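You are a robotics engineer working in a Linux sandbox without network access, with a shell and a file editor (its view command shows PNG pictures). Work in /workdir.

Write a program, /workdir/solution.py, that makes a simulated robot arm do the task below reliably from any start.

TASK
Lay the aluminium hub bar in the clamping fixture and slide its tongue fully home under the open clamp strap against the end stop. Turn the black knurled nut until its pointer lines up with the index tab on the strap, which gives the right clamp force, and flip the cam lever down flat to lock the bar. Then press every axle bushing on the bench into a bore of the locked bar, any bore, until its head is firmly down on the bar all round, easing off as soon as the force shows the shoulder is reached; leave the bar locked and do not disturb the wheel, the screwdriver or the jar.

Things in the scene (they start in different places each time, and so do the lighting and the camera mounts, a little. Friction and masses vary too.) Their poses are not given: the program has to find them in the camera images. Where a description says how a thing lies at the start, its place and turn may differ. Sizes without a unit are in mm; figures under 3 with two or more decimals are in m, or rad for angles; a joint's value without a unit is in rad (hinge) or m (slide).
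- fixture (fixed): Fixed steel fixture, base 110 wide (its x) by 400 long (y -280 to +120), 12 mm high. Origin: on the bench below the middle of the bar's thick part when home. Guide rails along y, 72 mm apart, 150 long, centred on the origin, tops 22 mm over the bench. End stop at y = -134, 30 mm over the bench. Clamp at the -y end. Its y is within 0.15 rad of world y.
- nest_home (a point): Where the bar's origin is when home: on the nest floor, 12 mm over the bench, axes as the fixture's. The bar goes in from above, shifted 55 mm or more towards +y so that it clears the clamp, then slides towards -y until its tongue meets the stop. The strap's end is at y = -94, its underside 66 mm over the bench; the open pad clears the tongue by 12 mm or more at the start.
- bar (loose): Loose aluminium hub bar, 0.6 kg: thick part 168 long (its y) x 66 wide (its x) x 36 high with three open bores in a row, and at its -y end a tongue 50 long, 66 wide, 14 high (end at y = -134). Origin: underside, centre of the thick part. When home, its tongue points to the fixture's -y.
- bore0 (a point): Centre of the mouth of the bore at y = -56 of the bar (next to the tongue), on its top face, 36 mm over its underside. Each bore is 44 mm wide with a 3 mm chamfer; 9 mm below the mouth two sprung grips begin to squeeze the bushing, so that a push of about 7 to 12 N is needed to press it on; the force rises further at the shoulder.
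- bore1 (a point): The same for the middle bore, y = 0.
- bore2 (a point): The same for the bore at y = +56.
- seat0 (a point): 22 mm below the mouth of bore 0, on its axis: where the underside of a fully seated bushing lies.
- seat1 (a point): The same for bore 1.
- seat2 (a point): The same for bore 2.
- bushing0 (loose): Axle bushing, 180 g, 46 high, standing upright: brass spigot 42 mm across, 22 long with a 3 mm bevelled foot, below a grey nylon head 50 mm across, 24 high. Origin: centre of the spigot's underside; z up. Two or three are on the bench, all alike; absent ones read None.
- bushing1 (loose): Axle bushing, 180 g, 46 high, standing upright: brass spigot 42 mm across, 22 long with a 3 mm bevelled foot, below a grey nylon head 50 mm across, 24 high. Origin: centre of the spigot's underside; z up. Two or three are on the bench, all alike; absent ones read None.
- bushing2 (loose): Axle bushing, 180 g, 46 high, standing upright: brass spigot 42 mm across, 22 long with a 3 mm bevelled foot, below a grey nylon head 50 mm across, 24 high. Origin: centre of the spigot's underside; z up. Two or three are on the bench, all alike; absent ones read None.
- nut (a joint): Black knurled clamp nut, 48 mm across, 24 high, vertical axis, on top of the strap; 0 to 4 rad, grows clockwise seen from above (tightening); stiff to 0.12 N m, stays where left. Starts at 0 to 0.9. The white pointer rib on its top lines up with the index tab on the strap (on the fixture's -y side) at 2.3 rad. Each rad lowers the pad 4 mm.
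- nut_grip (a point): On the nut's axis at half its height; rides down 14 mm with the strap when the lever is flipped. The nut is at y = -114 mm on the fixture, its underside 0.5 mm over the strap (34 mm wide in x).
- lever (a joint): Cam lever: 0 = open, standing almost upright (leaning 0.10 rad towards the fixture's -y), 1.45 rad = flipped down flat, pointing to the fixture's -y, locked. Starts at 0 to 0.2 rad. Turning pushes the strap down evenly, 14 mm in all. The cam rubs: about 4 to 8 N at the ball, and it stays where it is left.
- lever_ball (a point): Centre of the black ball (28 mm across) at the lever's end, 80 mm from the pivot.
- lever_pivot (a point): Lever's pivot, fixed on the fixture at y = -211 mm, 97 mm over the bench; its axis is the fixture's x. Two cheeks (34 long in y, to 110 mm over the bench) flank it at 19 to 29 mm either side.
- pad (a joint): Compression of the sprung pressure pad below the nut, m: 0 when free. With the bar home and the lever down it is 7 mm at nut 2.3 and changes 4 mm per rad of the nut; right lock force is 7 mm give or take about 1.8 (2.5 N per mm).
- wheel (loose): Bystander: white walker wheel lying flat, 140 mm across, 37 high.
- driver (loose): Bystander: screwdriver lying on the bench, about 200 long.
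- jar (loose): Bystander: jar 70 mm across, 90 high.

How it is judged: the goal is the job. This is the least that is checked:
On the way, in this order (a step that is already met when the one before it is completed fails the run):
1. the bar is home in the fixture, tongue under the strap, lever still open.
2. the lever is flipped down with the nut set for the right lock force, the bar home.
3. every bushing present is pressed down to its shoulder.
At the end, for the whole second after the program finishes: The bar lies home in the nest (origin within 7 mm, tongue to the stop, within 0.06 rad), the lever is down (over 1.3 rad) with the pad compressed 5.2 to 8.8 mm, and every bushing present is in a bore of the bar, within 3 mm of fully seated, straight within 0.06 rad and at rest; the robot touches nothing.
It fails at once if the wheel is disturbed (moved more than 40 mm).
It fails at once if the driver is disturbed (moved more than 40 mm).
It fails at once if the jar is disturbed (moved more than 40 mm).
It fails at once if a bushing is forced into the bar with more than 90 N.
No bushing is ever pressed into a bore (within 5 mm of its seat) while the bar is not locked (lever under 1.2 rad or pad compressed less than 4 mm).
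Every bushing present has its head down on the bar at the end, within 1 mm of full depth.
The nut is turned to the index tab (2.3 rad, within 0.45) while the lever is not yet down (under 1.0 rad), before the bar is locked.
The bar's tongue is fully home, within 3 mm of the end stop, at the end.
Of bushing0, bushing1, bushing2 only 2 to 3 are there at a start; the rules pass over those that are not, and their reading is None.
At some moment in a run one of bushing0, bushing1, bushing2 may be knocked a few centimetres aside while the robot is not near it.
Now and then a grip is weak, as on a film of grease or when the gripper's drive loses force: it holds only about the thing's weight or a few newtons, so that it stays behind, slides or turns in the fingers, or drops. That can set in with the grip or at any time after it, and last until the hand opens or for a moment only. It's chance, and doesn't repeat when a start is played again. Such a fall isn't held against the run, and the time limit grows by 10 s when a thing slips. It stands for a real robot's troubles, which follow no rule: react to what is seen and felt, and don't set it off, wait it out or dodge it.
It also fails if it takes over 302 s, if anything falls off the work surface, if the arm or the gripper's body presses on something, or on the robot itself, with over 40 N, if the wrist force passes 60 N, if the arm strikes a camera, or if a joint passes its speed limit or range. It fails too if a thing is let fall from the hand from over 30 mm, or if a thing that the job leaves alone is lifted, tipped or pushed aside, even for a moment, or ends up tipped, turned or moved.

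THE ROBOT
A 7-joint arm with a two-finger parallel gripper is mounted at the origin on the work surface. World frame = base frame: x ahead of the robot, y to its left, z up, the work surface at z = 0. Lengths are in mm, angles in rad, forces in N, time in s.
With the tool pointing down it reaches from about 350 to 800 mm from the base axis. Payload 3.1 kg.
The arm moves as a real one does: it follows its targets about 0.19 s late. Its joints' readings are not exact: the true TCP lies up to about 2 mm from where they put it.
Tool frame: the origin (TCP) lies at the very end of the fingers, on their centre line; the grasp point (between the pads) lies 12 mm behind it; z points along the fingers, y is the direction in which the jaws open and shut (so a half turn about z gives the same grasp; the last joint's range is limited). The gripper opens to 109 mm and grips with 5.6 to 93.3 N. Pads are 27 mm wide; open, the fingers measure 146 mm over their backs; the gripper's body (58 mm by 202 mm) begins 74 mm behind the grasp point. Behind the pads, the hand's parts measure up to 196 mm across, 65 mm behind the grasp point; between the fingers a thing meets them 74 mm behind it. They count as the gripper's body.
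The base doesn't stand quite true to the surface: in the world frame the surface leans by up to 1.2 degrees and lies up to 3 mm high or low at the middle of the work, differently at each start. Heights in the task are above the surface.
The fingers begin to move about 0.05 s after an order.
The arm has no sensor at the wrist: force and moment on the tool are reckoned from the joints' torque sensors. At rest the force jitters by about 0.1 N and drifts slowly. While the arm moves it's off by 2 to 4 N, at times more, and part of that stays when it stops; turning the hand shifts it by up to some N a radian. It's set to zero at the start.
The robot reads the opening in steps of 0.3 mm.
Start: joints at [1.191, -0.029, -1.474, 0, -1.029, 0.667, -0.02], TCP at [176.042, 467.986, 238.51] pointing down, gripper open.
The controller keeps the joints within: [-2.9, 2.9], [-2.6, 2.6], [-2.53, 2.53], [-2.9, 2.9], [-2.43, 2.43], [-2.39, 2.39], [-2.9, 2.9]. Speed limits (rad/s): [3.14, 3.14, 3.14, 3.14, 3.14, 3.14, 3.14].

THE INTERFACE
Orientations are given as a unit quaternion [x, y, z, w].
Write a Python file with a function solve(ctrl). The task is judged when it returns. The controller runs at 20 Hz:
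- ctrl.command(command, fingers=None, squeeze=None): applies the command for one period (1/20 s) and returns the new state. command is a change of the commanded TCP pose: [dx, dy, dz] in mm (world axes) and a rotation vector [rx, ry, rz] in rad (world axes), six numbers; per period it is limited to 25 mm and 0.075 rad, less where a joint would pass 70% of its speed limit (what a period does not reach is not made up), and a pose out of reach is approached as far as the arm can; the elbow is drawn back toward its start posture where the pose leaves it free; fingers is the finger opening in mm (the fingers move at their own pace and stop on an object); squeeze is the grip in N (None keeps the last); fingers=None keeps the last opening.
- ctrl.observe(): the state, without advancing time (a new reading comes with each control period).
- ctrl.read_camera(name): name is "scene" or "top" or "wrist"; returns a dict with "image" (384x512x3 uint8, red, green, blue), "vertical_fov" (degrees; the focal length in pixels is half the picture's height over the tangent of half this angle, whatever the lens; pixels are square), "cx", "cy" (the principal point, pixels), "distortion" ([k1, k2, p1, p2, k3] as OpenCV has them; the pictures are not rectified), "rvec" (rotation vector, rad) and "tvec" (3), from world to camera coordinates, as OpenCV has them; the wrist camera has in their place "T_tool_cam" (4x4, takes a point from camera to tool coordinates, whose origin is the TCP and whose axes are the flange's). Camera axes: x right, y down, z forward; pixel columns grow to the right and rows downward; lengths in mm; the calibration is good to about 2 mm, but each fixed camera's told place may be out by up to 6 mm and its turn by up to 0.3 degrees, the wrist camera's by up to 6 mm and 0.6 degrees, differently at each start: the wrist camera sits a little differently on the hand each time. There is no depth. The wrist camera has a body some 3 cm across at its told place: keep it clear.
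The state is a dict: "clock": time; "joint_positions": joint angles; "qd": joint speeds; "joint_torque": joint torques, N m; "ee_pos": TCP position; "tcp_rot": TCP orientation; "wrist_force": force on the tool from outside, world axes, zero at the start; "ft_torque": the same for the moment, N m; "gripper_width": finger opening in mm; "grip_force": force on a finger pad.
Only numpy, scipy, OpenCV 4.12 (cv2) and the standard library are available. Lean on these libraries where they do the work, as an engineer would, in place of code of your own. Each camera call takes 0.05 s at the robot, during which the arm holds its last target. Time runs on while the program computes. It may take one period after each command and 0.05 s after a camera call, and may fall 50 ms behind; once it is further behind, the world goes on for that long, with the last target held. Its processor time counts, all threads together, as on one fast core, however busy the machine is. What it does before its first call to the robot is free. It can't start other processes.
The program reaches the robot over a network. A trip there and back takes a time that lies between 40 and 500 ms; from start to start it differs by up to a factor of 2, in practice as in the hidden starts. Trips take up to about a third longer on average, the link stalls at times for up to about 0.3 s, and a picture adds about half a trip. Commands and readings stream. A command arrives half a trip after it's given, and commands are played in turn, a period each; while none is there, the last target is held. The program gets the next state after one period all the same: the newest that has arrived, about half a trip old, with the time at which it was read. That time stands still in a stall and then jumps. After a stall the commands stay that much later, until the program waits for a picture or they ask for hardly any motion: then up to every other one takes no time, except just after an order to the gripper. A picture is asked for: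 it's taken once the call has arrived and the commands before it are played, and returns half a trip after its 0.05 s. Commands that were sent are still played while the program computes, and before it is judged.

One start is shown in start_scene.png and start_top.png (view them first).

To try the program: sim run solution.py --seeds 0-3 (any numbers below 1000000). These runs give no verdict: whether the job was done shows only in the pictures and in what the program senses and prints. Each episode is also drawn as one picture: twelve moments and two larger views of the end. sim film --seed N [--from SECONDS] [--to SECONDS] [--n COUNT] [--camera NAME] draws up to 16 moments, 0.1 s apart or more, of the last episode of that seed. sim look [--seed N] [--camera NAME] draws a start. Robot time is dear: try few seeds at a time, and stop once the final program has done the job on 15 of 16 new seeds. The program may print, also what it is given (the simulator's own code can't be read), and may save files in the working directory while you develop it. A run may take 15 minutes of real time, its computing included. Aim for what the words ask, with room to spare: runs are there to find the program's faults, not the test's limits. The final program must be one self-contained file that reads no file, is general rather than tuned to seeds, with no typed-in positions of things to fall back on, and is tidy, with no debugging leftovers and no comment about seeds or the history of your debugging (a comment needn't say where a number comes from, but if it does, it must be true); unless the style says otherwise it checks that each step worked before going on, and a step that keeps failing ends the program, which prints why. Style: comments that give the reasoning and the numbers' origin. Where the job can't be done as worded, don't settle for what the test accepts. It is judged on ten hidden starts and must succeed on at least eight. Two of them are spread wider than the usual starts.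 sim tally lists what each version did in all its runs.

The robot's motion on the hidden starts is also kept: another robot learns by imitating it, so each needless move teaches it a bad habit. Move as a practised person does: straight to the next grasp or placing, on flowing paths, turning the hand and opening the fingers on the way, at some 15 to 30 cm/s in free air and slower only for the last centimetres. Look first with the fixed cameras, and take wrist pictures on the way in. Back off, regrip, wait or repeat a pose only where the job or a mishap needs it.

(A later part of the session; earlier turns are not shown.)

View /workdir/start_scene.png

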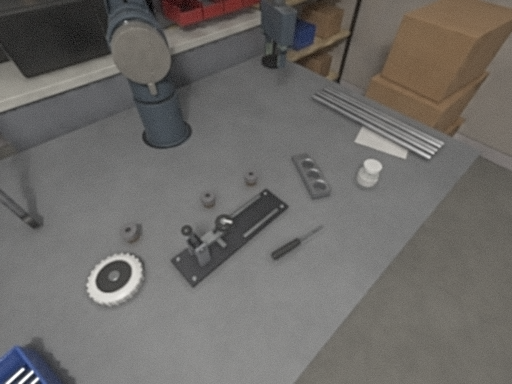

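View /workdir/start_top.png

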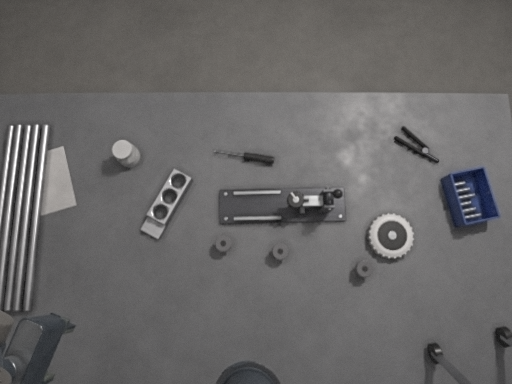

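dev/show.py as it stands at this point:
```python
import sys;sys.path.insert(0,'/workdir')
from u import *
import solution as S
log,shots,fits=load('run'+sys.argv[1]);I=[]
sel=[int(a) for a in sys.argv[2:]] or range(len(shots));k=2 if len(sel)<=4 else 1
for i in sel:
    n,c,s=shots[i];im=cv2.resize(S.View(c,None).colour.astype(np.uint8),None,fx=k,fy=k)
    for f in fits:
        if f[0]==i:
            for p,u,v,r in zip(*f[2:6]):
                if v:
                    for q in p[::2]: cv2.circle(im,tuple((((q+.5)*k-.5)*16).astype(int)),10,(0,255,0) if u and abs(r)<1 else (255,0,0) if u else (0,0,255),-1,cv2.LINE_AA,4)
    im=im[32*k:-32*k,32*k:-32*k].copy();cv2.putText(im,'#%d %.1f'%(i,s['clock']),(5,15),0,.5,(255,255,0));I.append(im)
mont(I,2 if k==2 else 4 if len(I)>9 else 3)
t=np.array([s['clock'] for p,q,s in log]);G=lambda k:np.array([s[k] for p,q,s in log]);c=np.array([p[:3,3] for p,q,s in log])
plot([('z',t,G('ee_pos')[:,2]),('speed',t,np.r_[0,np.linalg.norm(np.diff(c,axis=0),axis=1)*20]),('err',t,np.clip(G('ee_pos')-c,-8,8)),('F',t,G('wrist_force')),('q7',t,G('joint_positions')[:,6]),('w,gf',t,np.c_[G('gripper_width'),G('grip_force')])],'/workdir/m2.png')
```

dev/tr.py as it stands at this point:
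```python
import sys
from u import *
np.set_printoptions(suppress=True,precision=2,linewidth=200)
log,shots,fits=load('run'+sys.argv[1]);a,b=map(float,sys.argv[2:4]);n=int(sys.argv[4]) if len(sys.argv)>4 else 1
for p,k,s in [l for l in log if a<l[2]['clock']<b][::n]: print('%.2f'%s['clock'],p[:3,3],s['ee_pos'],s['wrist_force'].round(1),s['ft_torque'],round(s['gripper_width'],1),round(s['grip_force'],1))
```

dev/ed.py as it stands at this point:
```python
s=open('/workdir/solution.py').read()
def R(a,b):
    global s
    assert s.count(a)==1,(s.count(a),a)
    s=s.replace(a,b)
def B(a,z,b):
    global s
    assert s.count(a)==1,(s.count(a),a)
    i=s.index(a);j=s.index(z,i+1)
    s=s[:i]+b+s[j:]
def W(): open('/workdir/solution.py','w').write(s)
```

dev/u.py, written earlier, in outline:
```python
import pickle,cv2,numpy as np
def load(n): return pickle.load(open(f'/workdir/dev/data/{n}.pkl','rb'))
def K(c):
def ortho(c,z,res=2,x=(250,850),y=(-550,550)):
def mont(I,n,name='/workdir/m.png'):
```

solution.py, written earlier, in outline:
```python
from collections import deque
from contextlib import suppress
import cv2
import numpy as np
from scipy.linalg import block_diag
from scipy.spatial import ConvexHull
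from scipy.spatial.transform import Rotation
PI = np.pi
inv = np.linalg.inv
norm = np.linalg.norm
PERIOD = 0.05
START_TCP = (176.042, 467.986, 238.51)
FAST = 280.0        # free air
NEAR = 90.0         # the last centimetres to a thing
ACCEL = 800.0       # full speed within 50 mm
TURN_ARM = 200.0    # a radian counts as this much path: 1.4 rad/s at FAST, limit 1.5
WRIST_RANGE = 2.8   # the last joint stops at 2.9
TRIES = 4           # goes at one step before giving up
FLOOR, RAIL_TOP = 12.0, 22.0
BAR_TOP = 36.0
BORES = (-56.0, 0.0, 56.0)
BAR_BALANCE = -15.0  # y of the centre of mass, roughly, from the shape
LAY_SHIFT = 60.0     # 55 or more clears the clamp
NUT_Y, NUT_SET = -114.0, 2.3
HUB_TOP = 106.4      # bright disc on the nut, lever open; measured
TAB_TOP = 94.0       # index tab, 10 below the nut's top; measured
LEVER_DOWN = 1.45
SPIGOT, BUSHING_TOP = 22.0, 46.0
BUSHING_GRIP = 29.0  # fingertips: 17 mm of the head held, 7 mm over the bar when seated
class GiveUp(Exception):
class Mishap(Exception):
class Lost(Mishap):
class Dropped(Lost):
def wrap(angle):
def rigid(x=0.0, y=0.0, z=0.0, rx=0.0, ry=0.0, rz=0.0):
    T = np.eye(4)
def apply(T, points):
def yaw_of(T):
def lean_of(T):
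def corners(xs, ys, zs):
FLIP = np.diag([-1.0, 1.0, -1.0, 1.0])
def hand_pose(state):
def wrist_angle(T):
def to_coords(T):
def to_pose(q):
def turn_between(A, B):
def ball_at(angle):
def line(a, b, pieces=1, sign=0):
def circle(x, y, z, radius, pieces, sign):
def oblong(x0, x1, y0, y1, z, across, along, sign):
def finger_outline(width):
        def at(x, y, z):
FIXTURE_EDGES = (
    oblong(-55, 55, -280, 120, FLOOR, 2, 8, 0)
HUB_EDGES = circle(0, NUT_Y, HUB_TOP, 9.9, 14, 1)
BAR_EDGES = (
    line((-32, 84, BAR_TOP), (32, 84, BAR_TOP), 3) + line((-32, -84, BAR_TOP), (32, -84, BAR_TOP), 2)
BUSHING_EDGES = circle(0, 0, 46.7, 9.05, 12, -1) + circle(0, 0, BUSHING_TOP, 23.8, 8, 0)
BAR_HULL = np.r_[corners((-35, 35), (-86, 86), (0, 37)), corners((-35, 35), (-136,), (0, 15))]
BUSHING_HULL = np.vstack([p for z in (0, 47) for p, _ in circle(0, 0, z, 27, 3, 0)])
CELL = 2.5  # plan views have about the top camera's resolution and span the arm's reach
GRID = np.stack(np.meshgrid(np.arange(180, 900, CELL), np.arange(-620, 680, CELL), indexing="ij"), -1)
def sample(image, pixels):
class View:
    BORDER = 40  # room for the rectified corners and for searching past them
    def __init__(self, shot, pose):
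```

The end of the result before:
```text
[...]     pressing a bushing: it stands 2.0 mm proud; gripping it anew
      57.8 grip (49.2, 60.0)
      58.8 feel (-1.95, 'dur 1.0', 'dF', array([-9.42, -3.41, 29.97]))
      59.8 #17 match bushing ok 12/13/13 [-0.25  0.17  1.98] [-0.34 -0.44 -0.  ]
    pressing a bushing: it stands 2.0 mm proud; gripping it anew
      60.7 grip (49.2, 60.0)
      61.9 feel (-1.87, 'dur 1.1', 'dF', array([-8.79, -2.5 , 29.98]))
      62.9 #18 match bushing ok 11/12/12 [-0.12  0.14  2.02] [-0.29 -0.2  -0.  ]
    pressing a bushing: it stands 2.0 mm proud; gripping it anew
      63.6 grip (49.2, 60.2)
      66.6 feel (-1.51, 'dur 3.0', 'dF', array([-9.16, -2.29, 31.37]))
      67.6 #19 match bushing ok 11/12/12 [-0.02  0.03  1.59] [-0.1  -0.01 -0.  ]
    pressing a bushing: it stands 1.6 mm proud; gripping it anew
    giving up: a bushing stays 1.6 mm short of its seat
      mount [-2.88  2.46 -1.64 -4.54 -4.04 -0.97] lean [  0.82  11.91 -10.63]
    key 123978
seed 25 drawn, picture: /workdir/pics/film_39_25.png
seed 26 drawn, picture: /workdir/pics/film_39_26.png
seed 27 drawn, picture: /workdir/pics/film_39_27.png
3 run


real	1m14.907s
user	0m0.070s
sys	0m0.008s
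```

```bash
cd /workdir/dev; python3 show.py 26; cp ../m.png ../m3.png; python3 show.py 25 4 7 9 10; python3 tr.py 25 36.8 39.4 2;  python3 tr.py 25 17.5 20.9 4
```

View /workdir/m.png

View /workdir/m3.png

```text
36.83 [ 612.18 -104.92   59.87] [ 612.42 -104.61   65.84] [-1.4  0.7  1.3] [-0.11 -0.42  0.04] 49.2 50.0
36.92 [ 612.16 -104.93   58.59] [ 612.28 -104.6    64.33] [-0.3  0.8  2.5] [-0.14 -0.35  0.06] 49.2 50.0
37.00 [ 612.14 -104.94   57.09] [ 612.62 -104.65   63.45] [-0.6 -0.2  3.1] [ 0.   -0.32 -0.01] 49.2 50.0
37.12 [ 612.13 -104.94   56.54] [ 612.66 -104.72   62.91] [-1.7  1.1  8.1] [-0.03  0.03  0.06] 49.2 50.0
37.23 [ 612.12 -104.94   55.82] [ 612.85 -104.87   61.49] [-1.2  0.6  6.7] [ 0.   -0.03  0.  ] 49.2 50.0
37.32 [ 612.09 -104.95   54.32] [ 612.65 -104.95   59.65] [-1.1  1.1  4.8] [-0.15 -0.2   0.07] 49.2 50.0
37.42 [ 612.07 -104.96   52.82] [ 612.38 -104.91   57.39] [0.5 1.9 3.8] [-0.28 -0.36  0.14] 49.2 50.0
37.50 [ 612.04 -104.97   51.32] [ 612.36 -104.91   56.73] [0.1 1.6 4.2] [-0.25 -0.48  0.13] 49.2 50.0
37.62 [ 612.03 -104.97   50.64] [ 612.41 -104.92   56.12] [1.  1.  3.2] [-0.15 -0.22  0.07] 49.2 50.0
37.70 [ 612.03 -104.97   50.34] [ 612.42 -104.93   55.47] [-0.6  0.5 10.1] [-0.05 -0.17  0.03] 49.2 50.0
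37.83 [ 612.02 -104.97   50.04] [ 612.42 -104.94   55.41] [-3.   1.  17.8] [0.11 0.34 0.02] 49.2 50.0
37.90 [ 612.02 -104.97   49.74] [ 612.42 -104.91   55.37] [-5.   1.1 23.3] [0.13 0.6  0.  ] 49.2 50.0
37.98 [ 612.03 -104.97   50.61] [ 612.45 -104.94   55.36] [-6.4  1.2 27.1] [0.22 0.8  0.  ] 49.2 50.0
37.98 [ 612.1  -104.95   55.05] [ 612.45 -104.94   55.36] [-6.4  1.2 27.1] [0.22 0.8  0.  ] 49.2 50.0
38.23 [ 612.11 -104.95   55.38] [ 612.63 -104.96   55.32] [-8.2  1.9 32.5] [ 0.27  1.16 -0.  ] 49.2 50.0
38.29 [ 612.11 -104.95   55.38] [ 612.63 -104.97   55.32] [-8.5  1.9 33. ] [ 0.3   1.18 -0.  ] 49.2 50.0
38.42 [ 612.11 -104.95   55.38] [ 612.64 -104.96   55.33] [-8.3  1.7 33.1] [ 0.31  1.19 -0.01] 49.2 50.0
38.52 [ 612.11 -104.95   55.38] [ 612.64 -104.96   55.37] [-6.4  1.1 23.9] [ 0.25  0.74 -0.03] 49.2 50.0
38.62 [ 612.11 -104.95   55.38] [ 612.61 -104.96   55.4 ] [-5.   0.4 18.4] [ 0.21  0.31 -0.04] 49.2 50.0
38.72 [ 612.11 -104.95   55.38] [ 612.75 -105.03   55.26] [-3.4  0.   4. ] [ 0.04 -0.25 -0.02] 50.8 0.0
38.82 [ 612.11 -104.95   55.38] [ 610.38 -104.54   53.01] [-3.5  0.9  0.5] [-0.   -0.03  0.02] 64.1 0.0
39.28 [ 612.38 -105.1    56.31] [ 612.03 -104.85   54.91] [-1.3  0.4  2. ] [-0.04 -0.31  0.01] 68.1 0.0
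39.39 [ 612.62 -105.25   57.17] [ 612.19 -104.89   55.14] [-1.5  0.6  1.4] [-0.08 -0.29  0.04] 68.1 0.0
17.53 [ 609.92 -163.63   95.86] [ 608.94 -163.41   96.55] [-1.4  0.1  1.9] [ 0.14 -0.27  0.09] 66.0 0.0
17.73 [ 609.92 -163.63   95.86] [ 610.46 -163.87   96.74] [-2.   1.6  2.8] [-0.04 -0.39  0.18] 66.0 0.0
17.94 [ 609.92 -163.63   95.86] [ 610.31 -163.43   96.43] [-1.8  1.4  3.3] [ 0.25 -0.42  0.14] 47.3 35.0
18.13 [ 609.92 -163.63   95.86] [ 610.31 -163.42   96.39] [-1.4  2.1  5.8] [ 0.29 -0.31  0.1 ] 47.3 35.0
18.34 [ 609.92 -163.63   95.86] [ 610.3  -163.44   96.36] [-2.2  2.4  7.4] [ 0.27 -0.37  0.3 ] 47.3 35.0
18.53 [ 609.92 -163.63   95.86] [ 610.28 -163.51   96.38] [-1.7  1.1  7.3] [ 0.23 -0.24  0.24] 47.3 35.0
18.73 [ 609.92 -163.63   95.86] [ 610.18 -163.58   96.38] [-2.   1.2  6.1] [-0.04 -0.07  0.25] 47.3 35.0
18.93 [ 609.92 -163.63   95.86] [ 610.05 -163.65   96.37] [-2.4  1.1  6.8] [-0.02 -0.01  0.23] 47.3 35.0
19.12 [ 609.92 -163.63   95.86] [ 609.91 -163.68   96.37] [-2.2  0.9  6.7] [-0.09  0.22  0.2 ] 47.3 35.0
19.31 [ 609.92 -163.63   95.86] [ 609.76 -163.65   96.37] [-2.1  0.9  6.5] [-0.07  0.42  0.19] 47.3 35.0
19.52 [ 609.92 -163.63   95.86] [ 609.64 -163.59   96.37] [-2.5  1.3  7.7] [-0.05  0.49  0.19] 47.3 35.0
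19.73 [ 609.92 -163.63   95.86] [ 609.54 -163.51   96.37] [-1.7  2.1  8.9] [-0.04  0.63  0.24] 47.3 35.0
19.94 [ 609.92 -163.63   95.86] [ 609.47 -163.41   96.36] [-3.7  1.7  7.7] [0.3  0.53 0.06] 47.3 35.0
20.13 [ 609.92 -163.63   95.86] [ 609.43 -163.35   96.35] [-3.1  1.4  9.6] [0.32 0.59 0.08] 47.3 35.0
20.32 [ 609.92 -163.63   95.86] [ 609.45 -163.33   96.36] [-2.7  1.6  8.4] [0.39 0.66 0.1 ] 47.3 35.0
```

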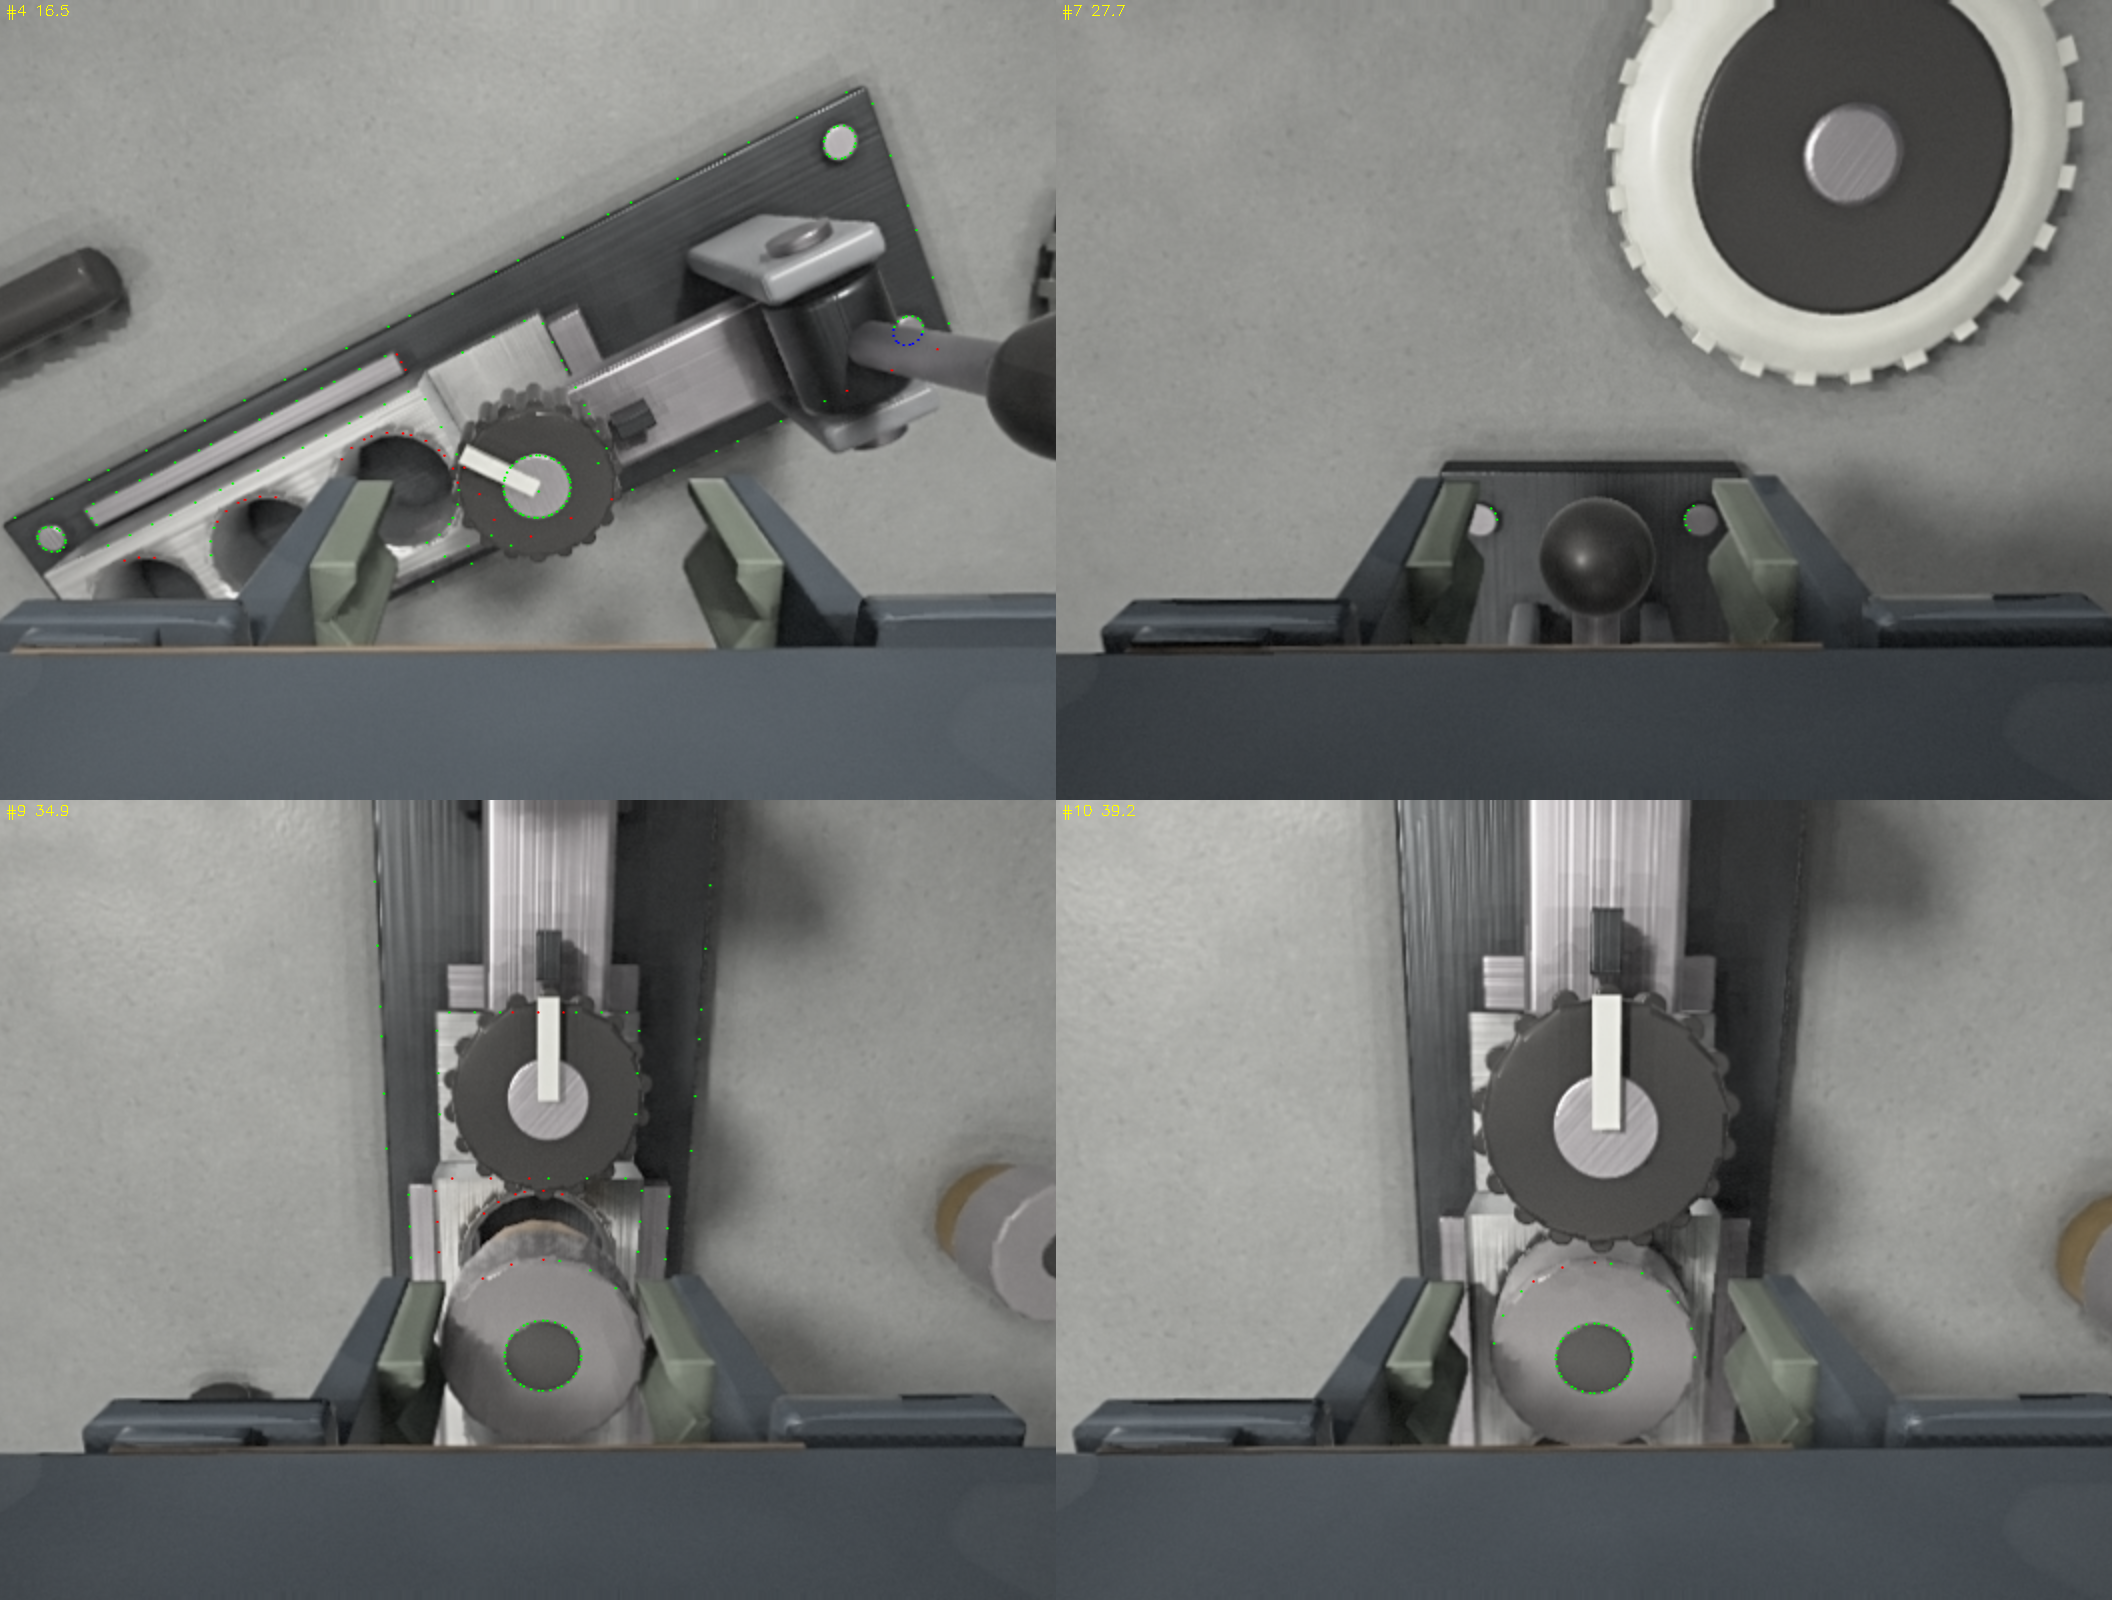

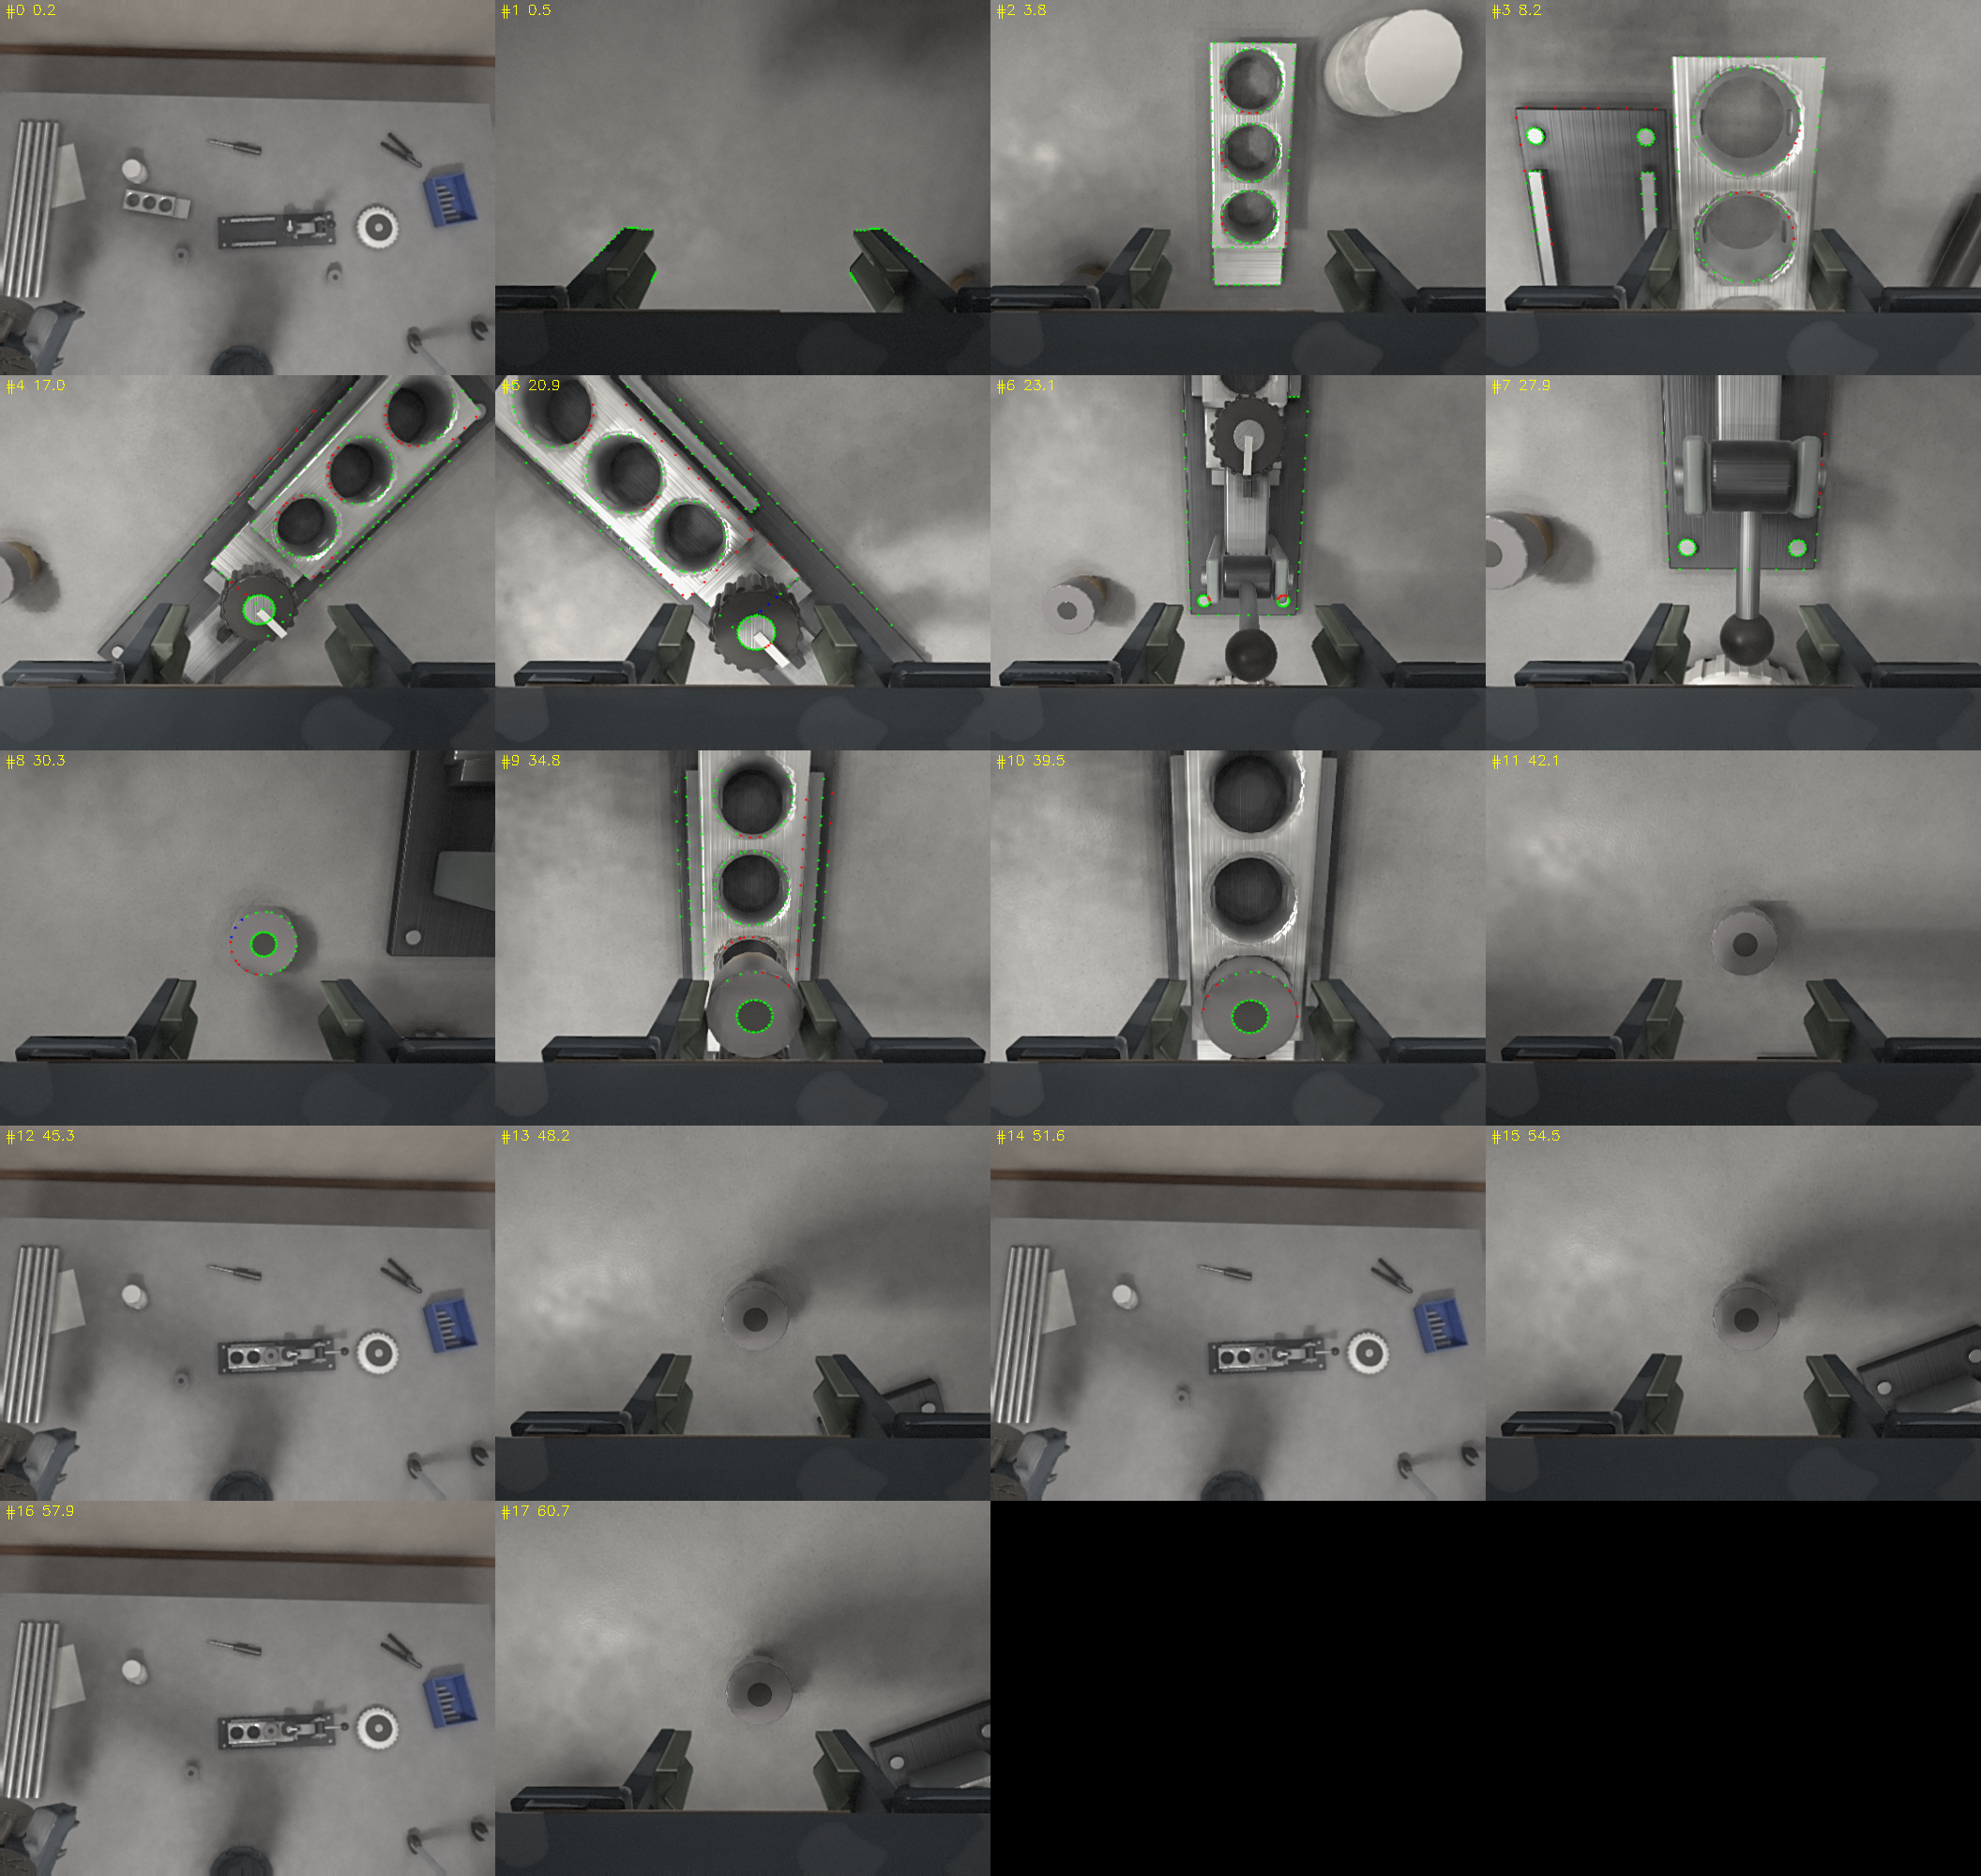

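```bash
cd /workdir/dev; python3 - <<'E'
from ed import *
B('def find_bushings(','def read_nut','''def find_bushings(view, bench, taken):
    """Upright bushings, best first.  The head is as grey as the bench, so what is sought is its
    dark centre (18 across, measured): along every spoke a step up in brightness, then an even
    stretch.  Judging spoke by spoke keeps a shadow across the head from hiding it."""
    plane = bench @ rigid(z=BUSHING_TOP)
    plan, steps, uneven = cv2.GaussianBlur(view.log_plan(plane), (0, 0), 0.6), [], []
    for a in np.linspace(0, 2 * PI, 12, endpoint=False):
        core, inside, outside, rim = (shifted(plan, r * np.cos(a), r * np.sin(a)) for r in (0, 5, 13, 19))
        steps.append(outside - inside)
        uneven.append(abs(rim - outside) + abs(inside - core))
    searched = (mean_over(view.plan(view.clear, plane), ring(0, 22)) > 0.99) & ~taken
    scores, places = searched * np.min(steps, 0) / (np.mean(uneven, 0) + 0.05), []
    while len(places) < len(BORES):
        score, xy = peak(scores)
        if score < THR:
            break
        places.append(apply(bench, [*xy, 0])[:2])
        scores[covered([(*xy, 0, 25)], 15)] = 0
    return places


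''')
R('def peak(score):','''def shifted(plan, dx, dy):
    """For each cell, the plan's value at (dx, dy) from it."""
    return cv2.warpAffine(plan, np.array([[1, 0, -dy / CELL], [0, 1, -dx / CELL]]), plan.shape[::-1],
                          borderMode=cv2.BORDER_REPLICATE)


def peak(score):''')
B('        cells = np.array([np.cos(yaw)','        score, xy = peak(np.minimum','''        a, b = (shifted(bore, -y * np.sin(yaw), y * np.cos(yaw)) for y in BORES[::2])
''')
W()
E
cat > bt.py <<'E'
import sys,time,glob;sys.path.insert(0,'/workdir')
from u import *
import solution as S
np.set_printoptions(suppress=True,precision=1,linewidth=200)
S.THR=-1;S.BORES=(0,)*4
pk=S.peak;sc=[]
def p(x): r=pk(x);sc.append(r[0]);return 9,r[1]
S.peak=p;no=np.zeros(S.GRID.shape[:2],bool)
def go(n,c,s):
    v=S.View(c,S.inv(S.rigid(*c['tvec'],*c['rvec'])) if n=='top' else S.hand_pose(s)@S.FLIP@c['T_tool_cam']);S.find_bushings(v,np.eye(4),no);return np.array(sc[-4:])
for s in range(32): print(go('top',load(f'start{s}')['top'],None),end=' ')
for f in sorted(glob.glob('data/run*.pkl')):
    print('\n',f,end=' ')
    for i,sh in enumerate(load(f[5:-4])[1]):
        r=go(*sh);print(i,r[r>.35],end=' ')
E
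python3 bt.py
```

```text
[2.6 2.1 0.5 0.4] [2.5 2.  0.6 0.5] [2.6 2.1 1.9 0.7] [2.7 1.9 1.8 0.8] [2.5 2.4 2.  0.7] [2.3 2.1 1.  0.8] [2.1 2.  1.9 0.6] [2.2 2.1 1.9 0.8] [2.1 2.1 2.  1. ] [2.9 2.5 1.7 0.9] [2.4 2.2 2.2 0.6] [1.9 1.8 1.8 0.6] [2.4 1.9 0.6 0.5] [2.9 2.9 0.5 0.5] [2.3 2.  1.9 0.8] [2.7 2.4 0.5 0.4] [2.7 2.4 1.9 0.6] [2.6 2.4 2.1 0.5] [2.  1.9 1.7 0.7] [2.3 2.3 0.8 0.6] [2.5 2.2 2.  0.7] [2.6 2.1 1.8 0.8] [2.6 1.9 1.  0.5] [2.8 2.2 0.7 0.5] [2.1 2.  1.7 0.6] [2.5 2.3 1.8 0.4] [2.3 1.9 1.  0.6] [2.2 2.  1.8 0.5] [3.  2.3 2.  0.6] [2.1 1.9 0.6 0.5] [2.5 2.4 2.1 0.8] [2.3 2.  2.  0.7] 
 data/run0.pkl 0 [2.6 2.1 0.5 0.4] 1 [0.7 0.4] 2 [0.6 0.5] 3 [0.6 0.5 0.4 0.4] 4 [0.7 0.5 0.4 0.4] 5 [0.6 0.5] 6 [0.9 0.6 0.4 0.4] 7 [0.9 0.4] 8 [5.4 4.5 0.4 0.4] 9 [1.9 0.6 0.6 0.4] 10 [3.6 1.2] 11 [4.2 0.4] 12 [0.6 0.4 0.4] 13 [2.4 0.7 0.4 0.4] 
 data/run25.pkl 0 [2.5 2.3 1.8 0.4] 1 [0.7] 2 [0.6 0.5 0.5 0.4] 3 [5.3 0.5 0.5 0.5] 4 [1.  0.7 0.5 0.5] 5 [0.6 0.5 0.4] 6 [0.6 0.6 0.5 0.5] 7 [0.5 0.4] 8 [5.2 0.6 0.4 0.4] 9 [0.4 0.4 0.4] 10 [1.6 0.7 0.6 0.5] 11 [1.8 0.7 0.6 0.4] 12 [1.5 0.8 0.6 0.6] 13 [1.7 0.6 0.6 0.5] 
 data/run26.pkl 0 [2.3 1.9 1.  0.6] 1 [0.5 0.5] 2 [0.5 0.4 0.4 0.4] 3 [0.5 0.5] 4 [0.7 0.6 0.5 0.5] 5 [0.7 0.4 0.4] 6 [5.7 0.7 0.4 0.4] 7 [0.6 0.4 0.4] 8 [6.1 0.5] 9 [0.7 0.6 0.5 0.4] 10 [3.2 0.5 0.5 0.4] 11 [2.4 0.7 0.6] 12 [2.8 2.5 0.8 0.7] 13 [2.  0.6 0.5 0.4] 14 [2.9 2.8 0.7 0.6] 15 [1.9 0.6 0.4] 16 [2.8 2.3 0.8 0.5] 17 [1.9 0.6 0.4] 
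 data/run27.pkl 0 [2.2 2.  1.8 0.5] 1 [0.5 0.5 0.4] 2 [5.8 0.7 0.5 0.4] 3 [1.7 0.9 0.8 0.5] 4 [0.9 0.7 0.5] 5 [1.1 0.7 0.6 0.5] 6 [0.8 0.5 0.5 0.4] 7 [] 8 [4.4 0.6 0.5 0.4] 9 [5.7 0.6 0.5 0.4] 10 [2.3 0.9 0.5 0.4] 11 [2.4 1.1 0.4 0.4] 12 [4.1 2.  1.6 0.7] 13 [2.7 2.3 1.8 0.6] 14 [5.4 0.7 0.7 0.5] 15 [0.9 0.4 0.4 0.4] 16 [1.6 1.1 0.4 0.4] 17 [1.8 1.  0.4] 18 [1.7 1.1 0.4] 19 [1.8 1.1 0.4]
```

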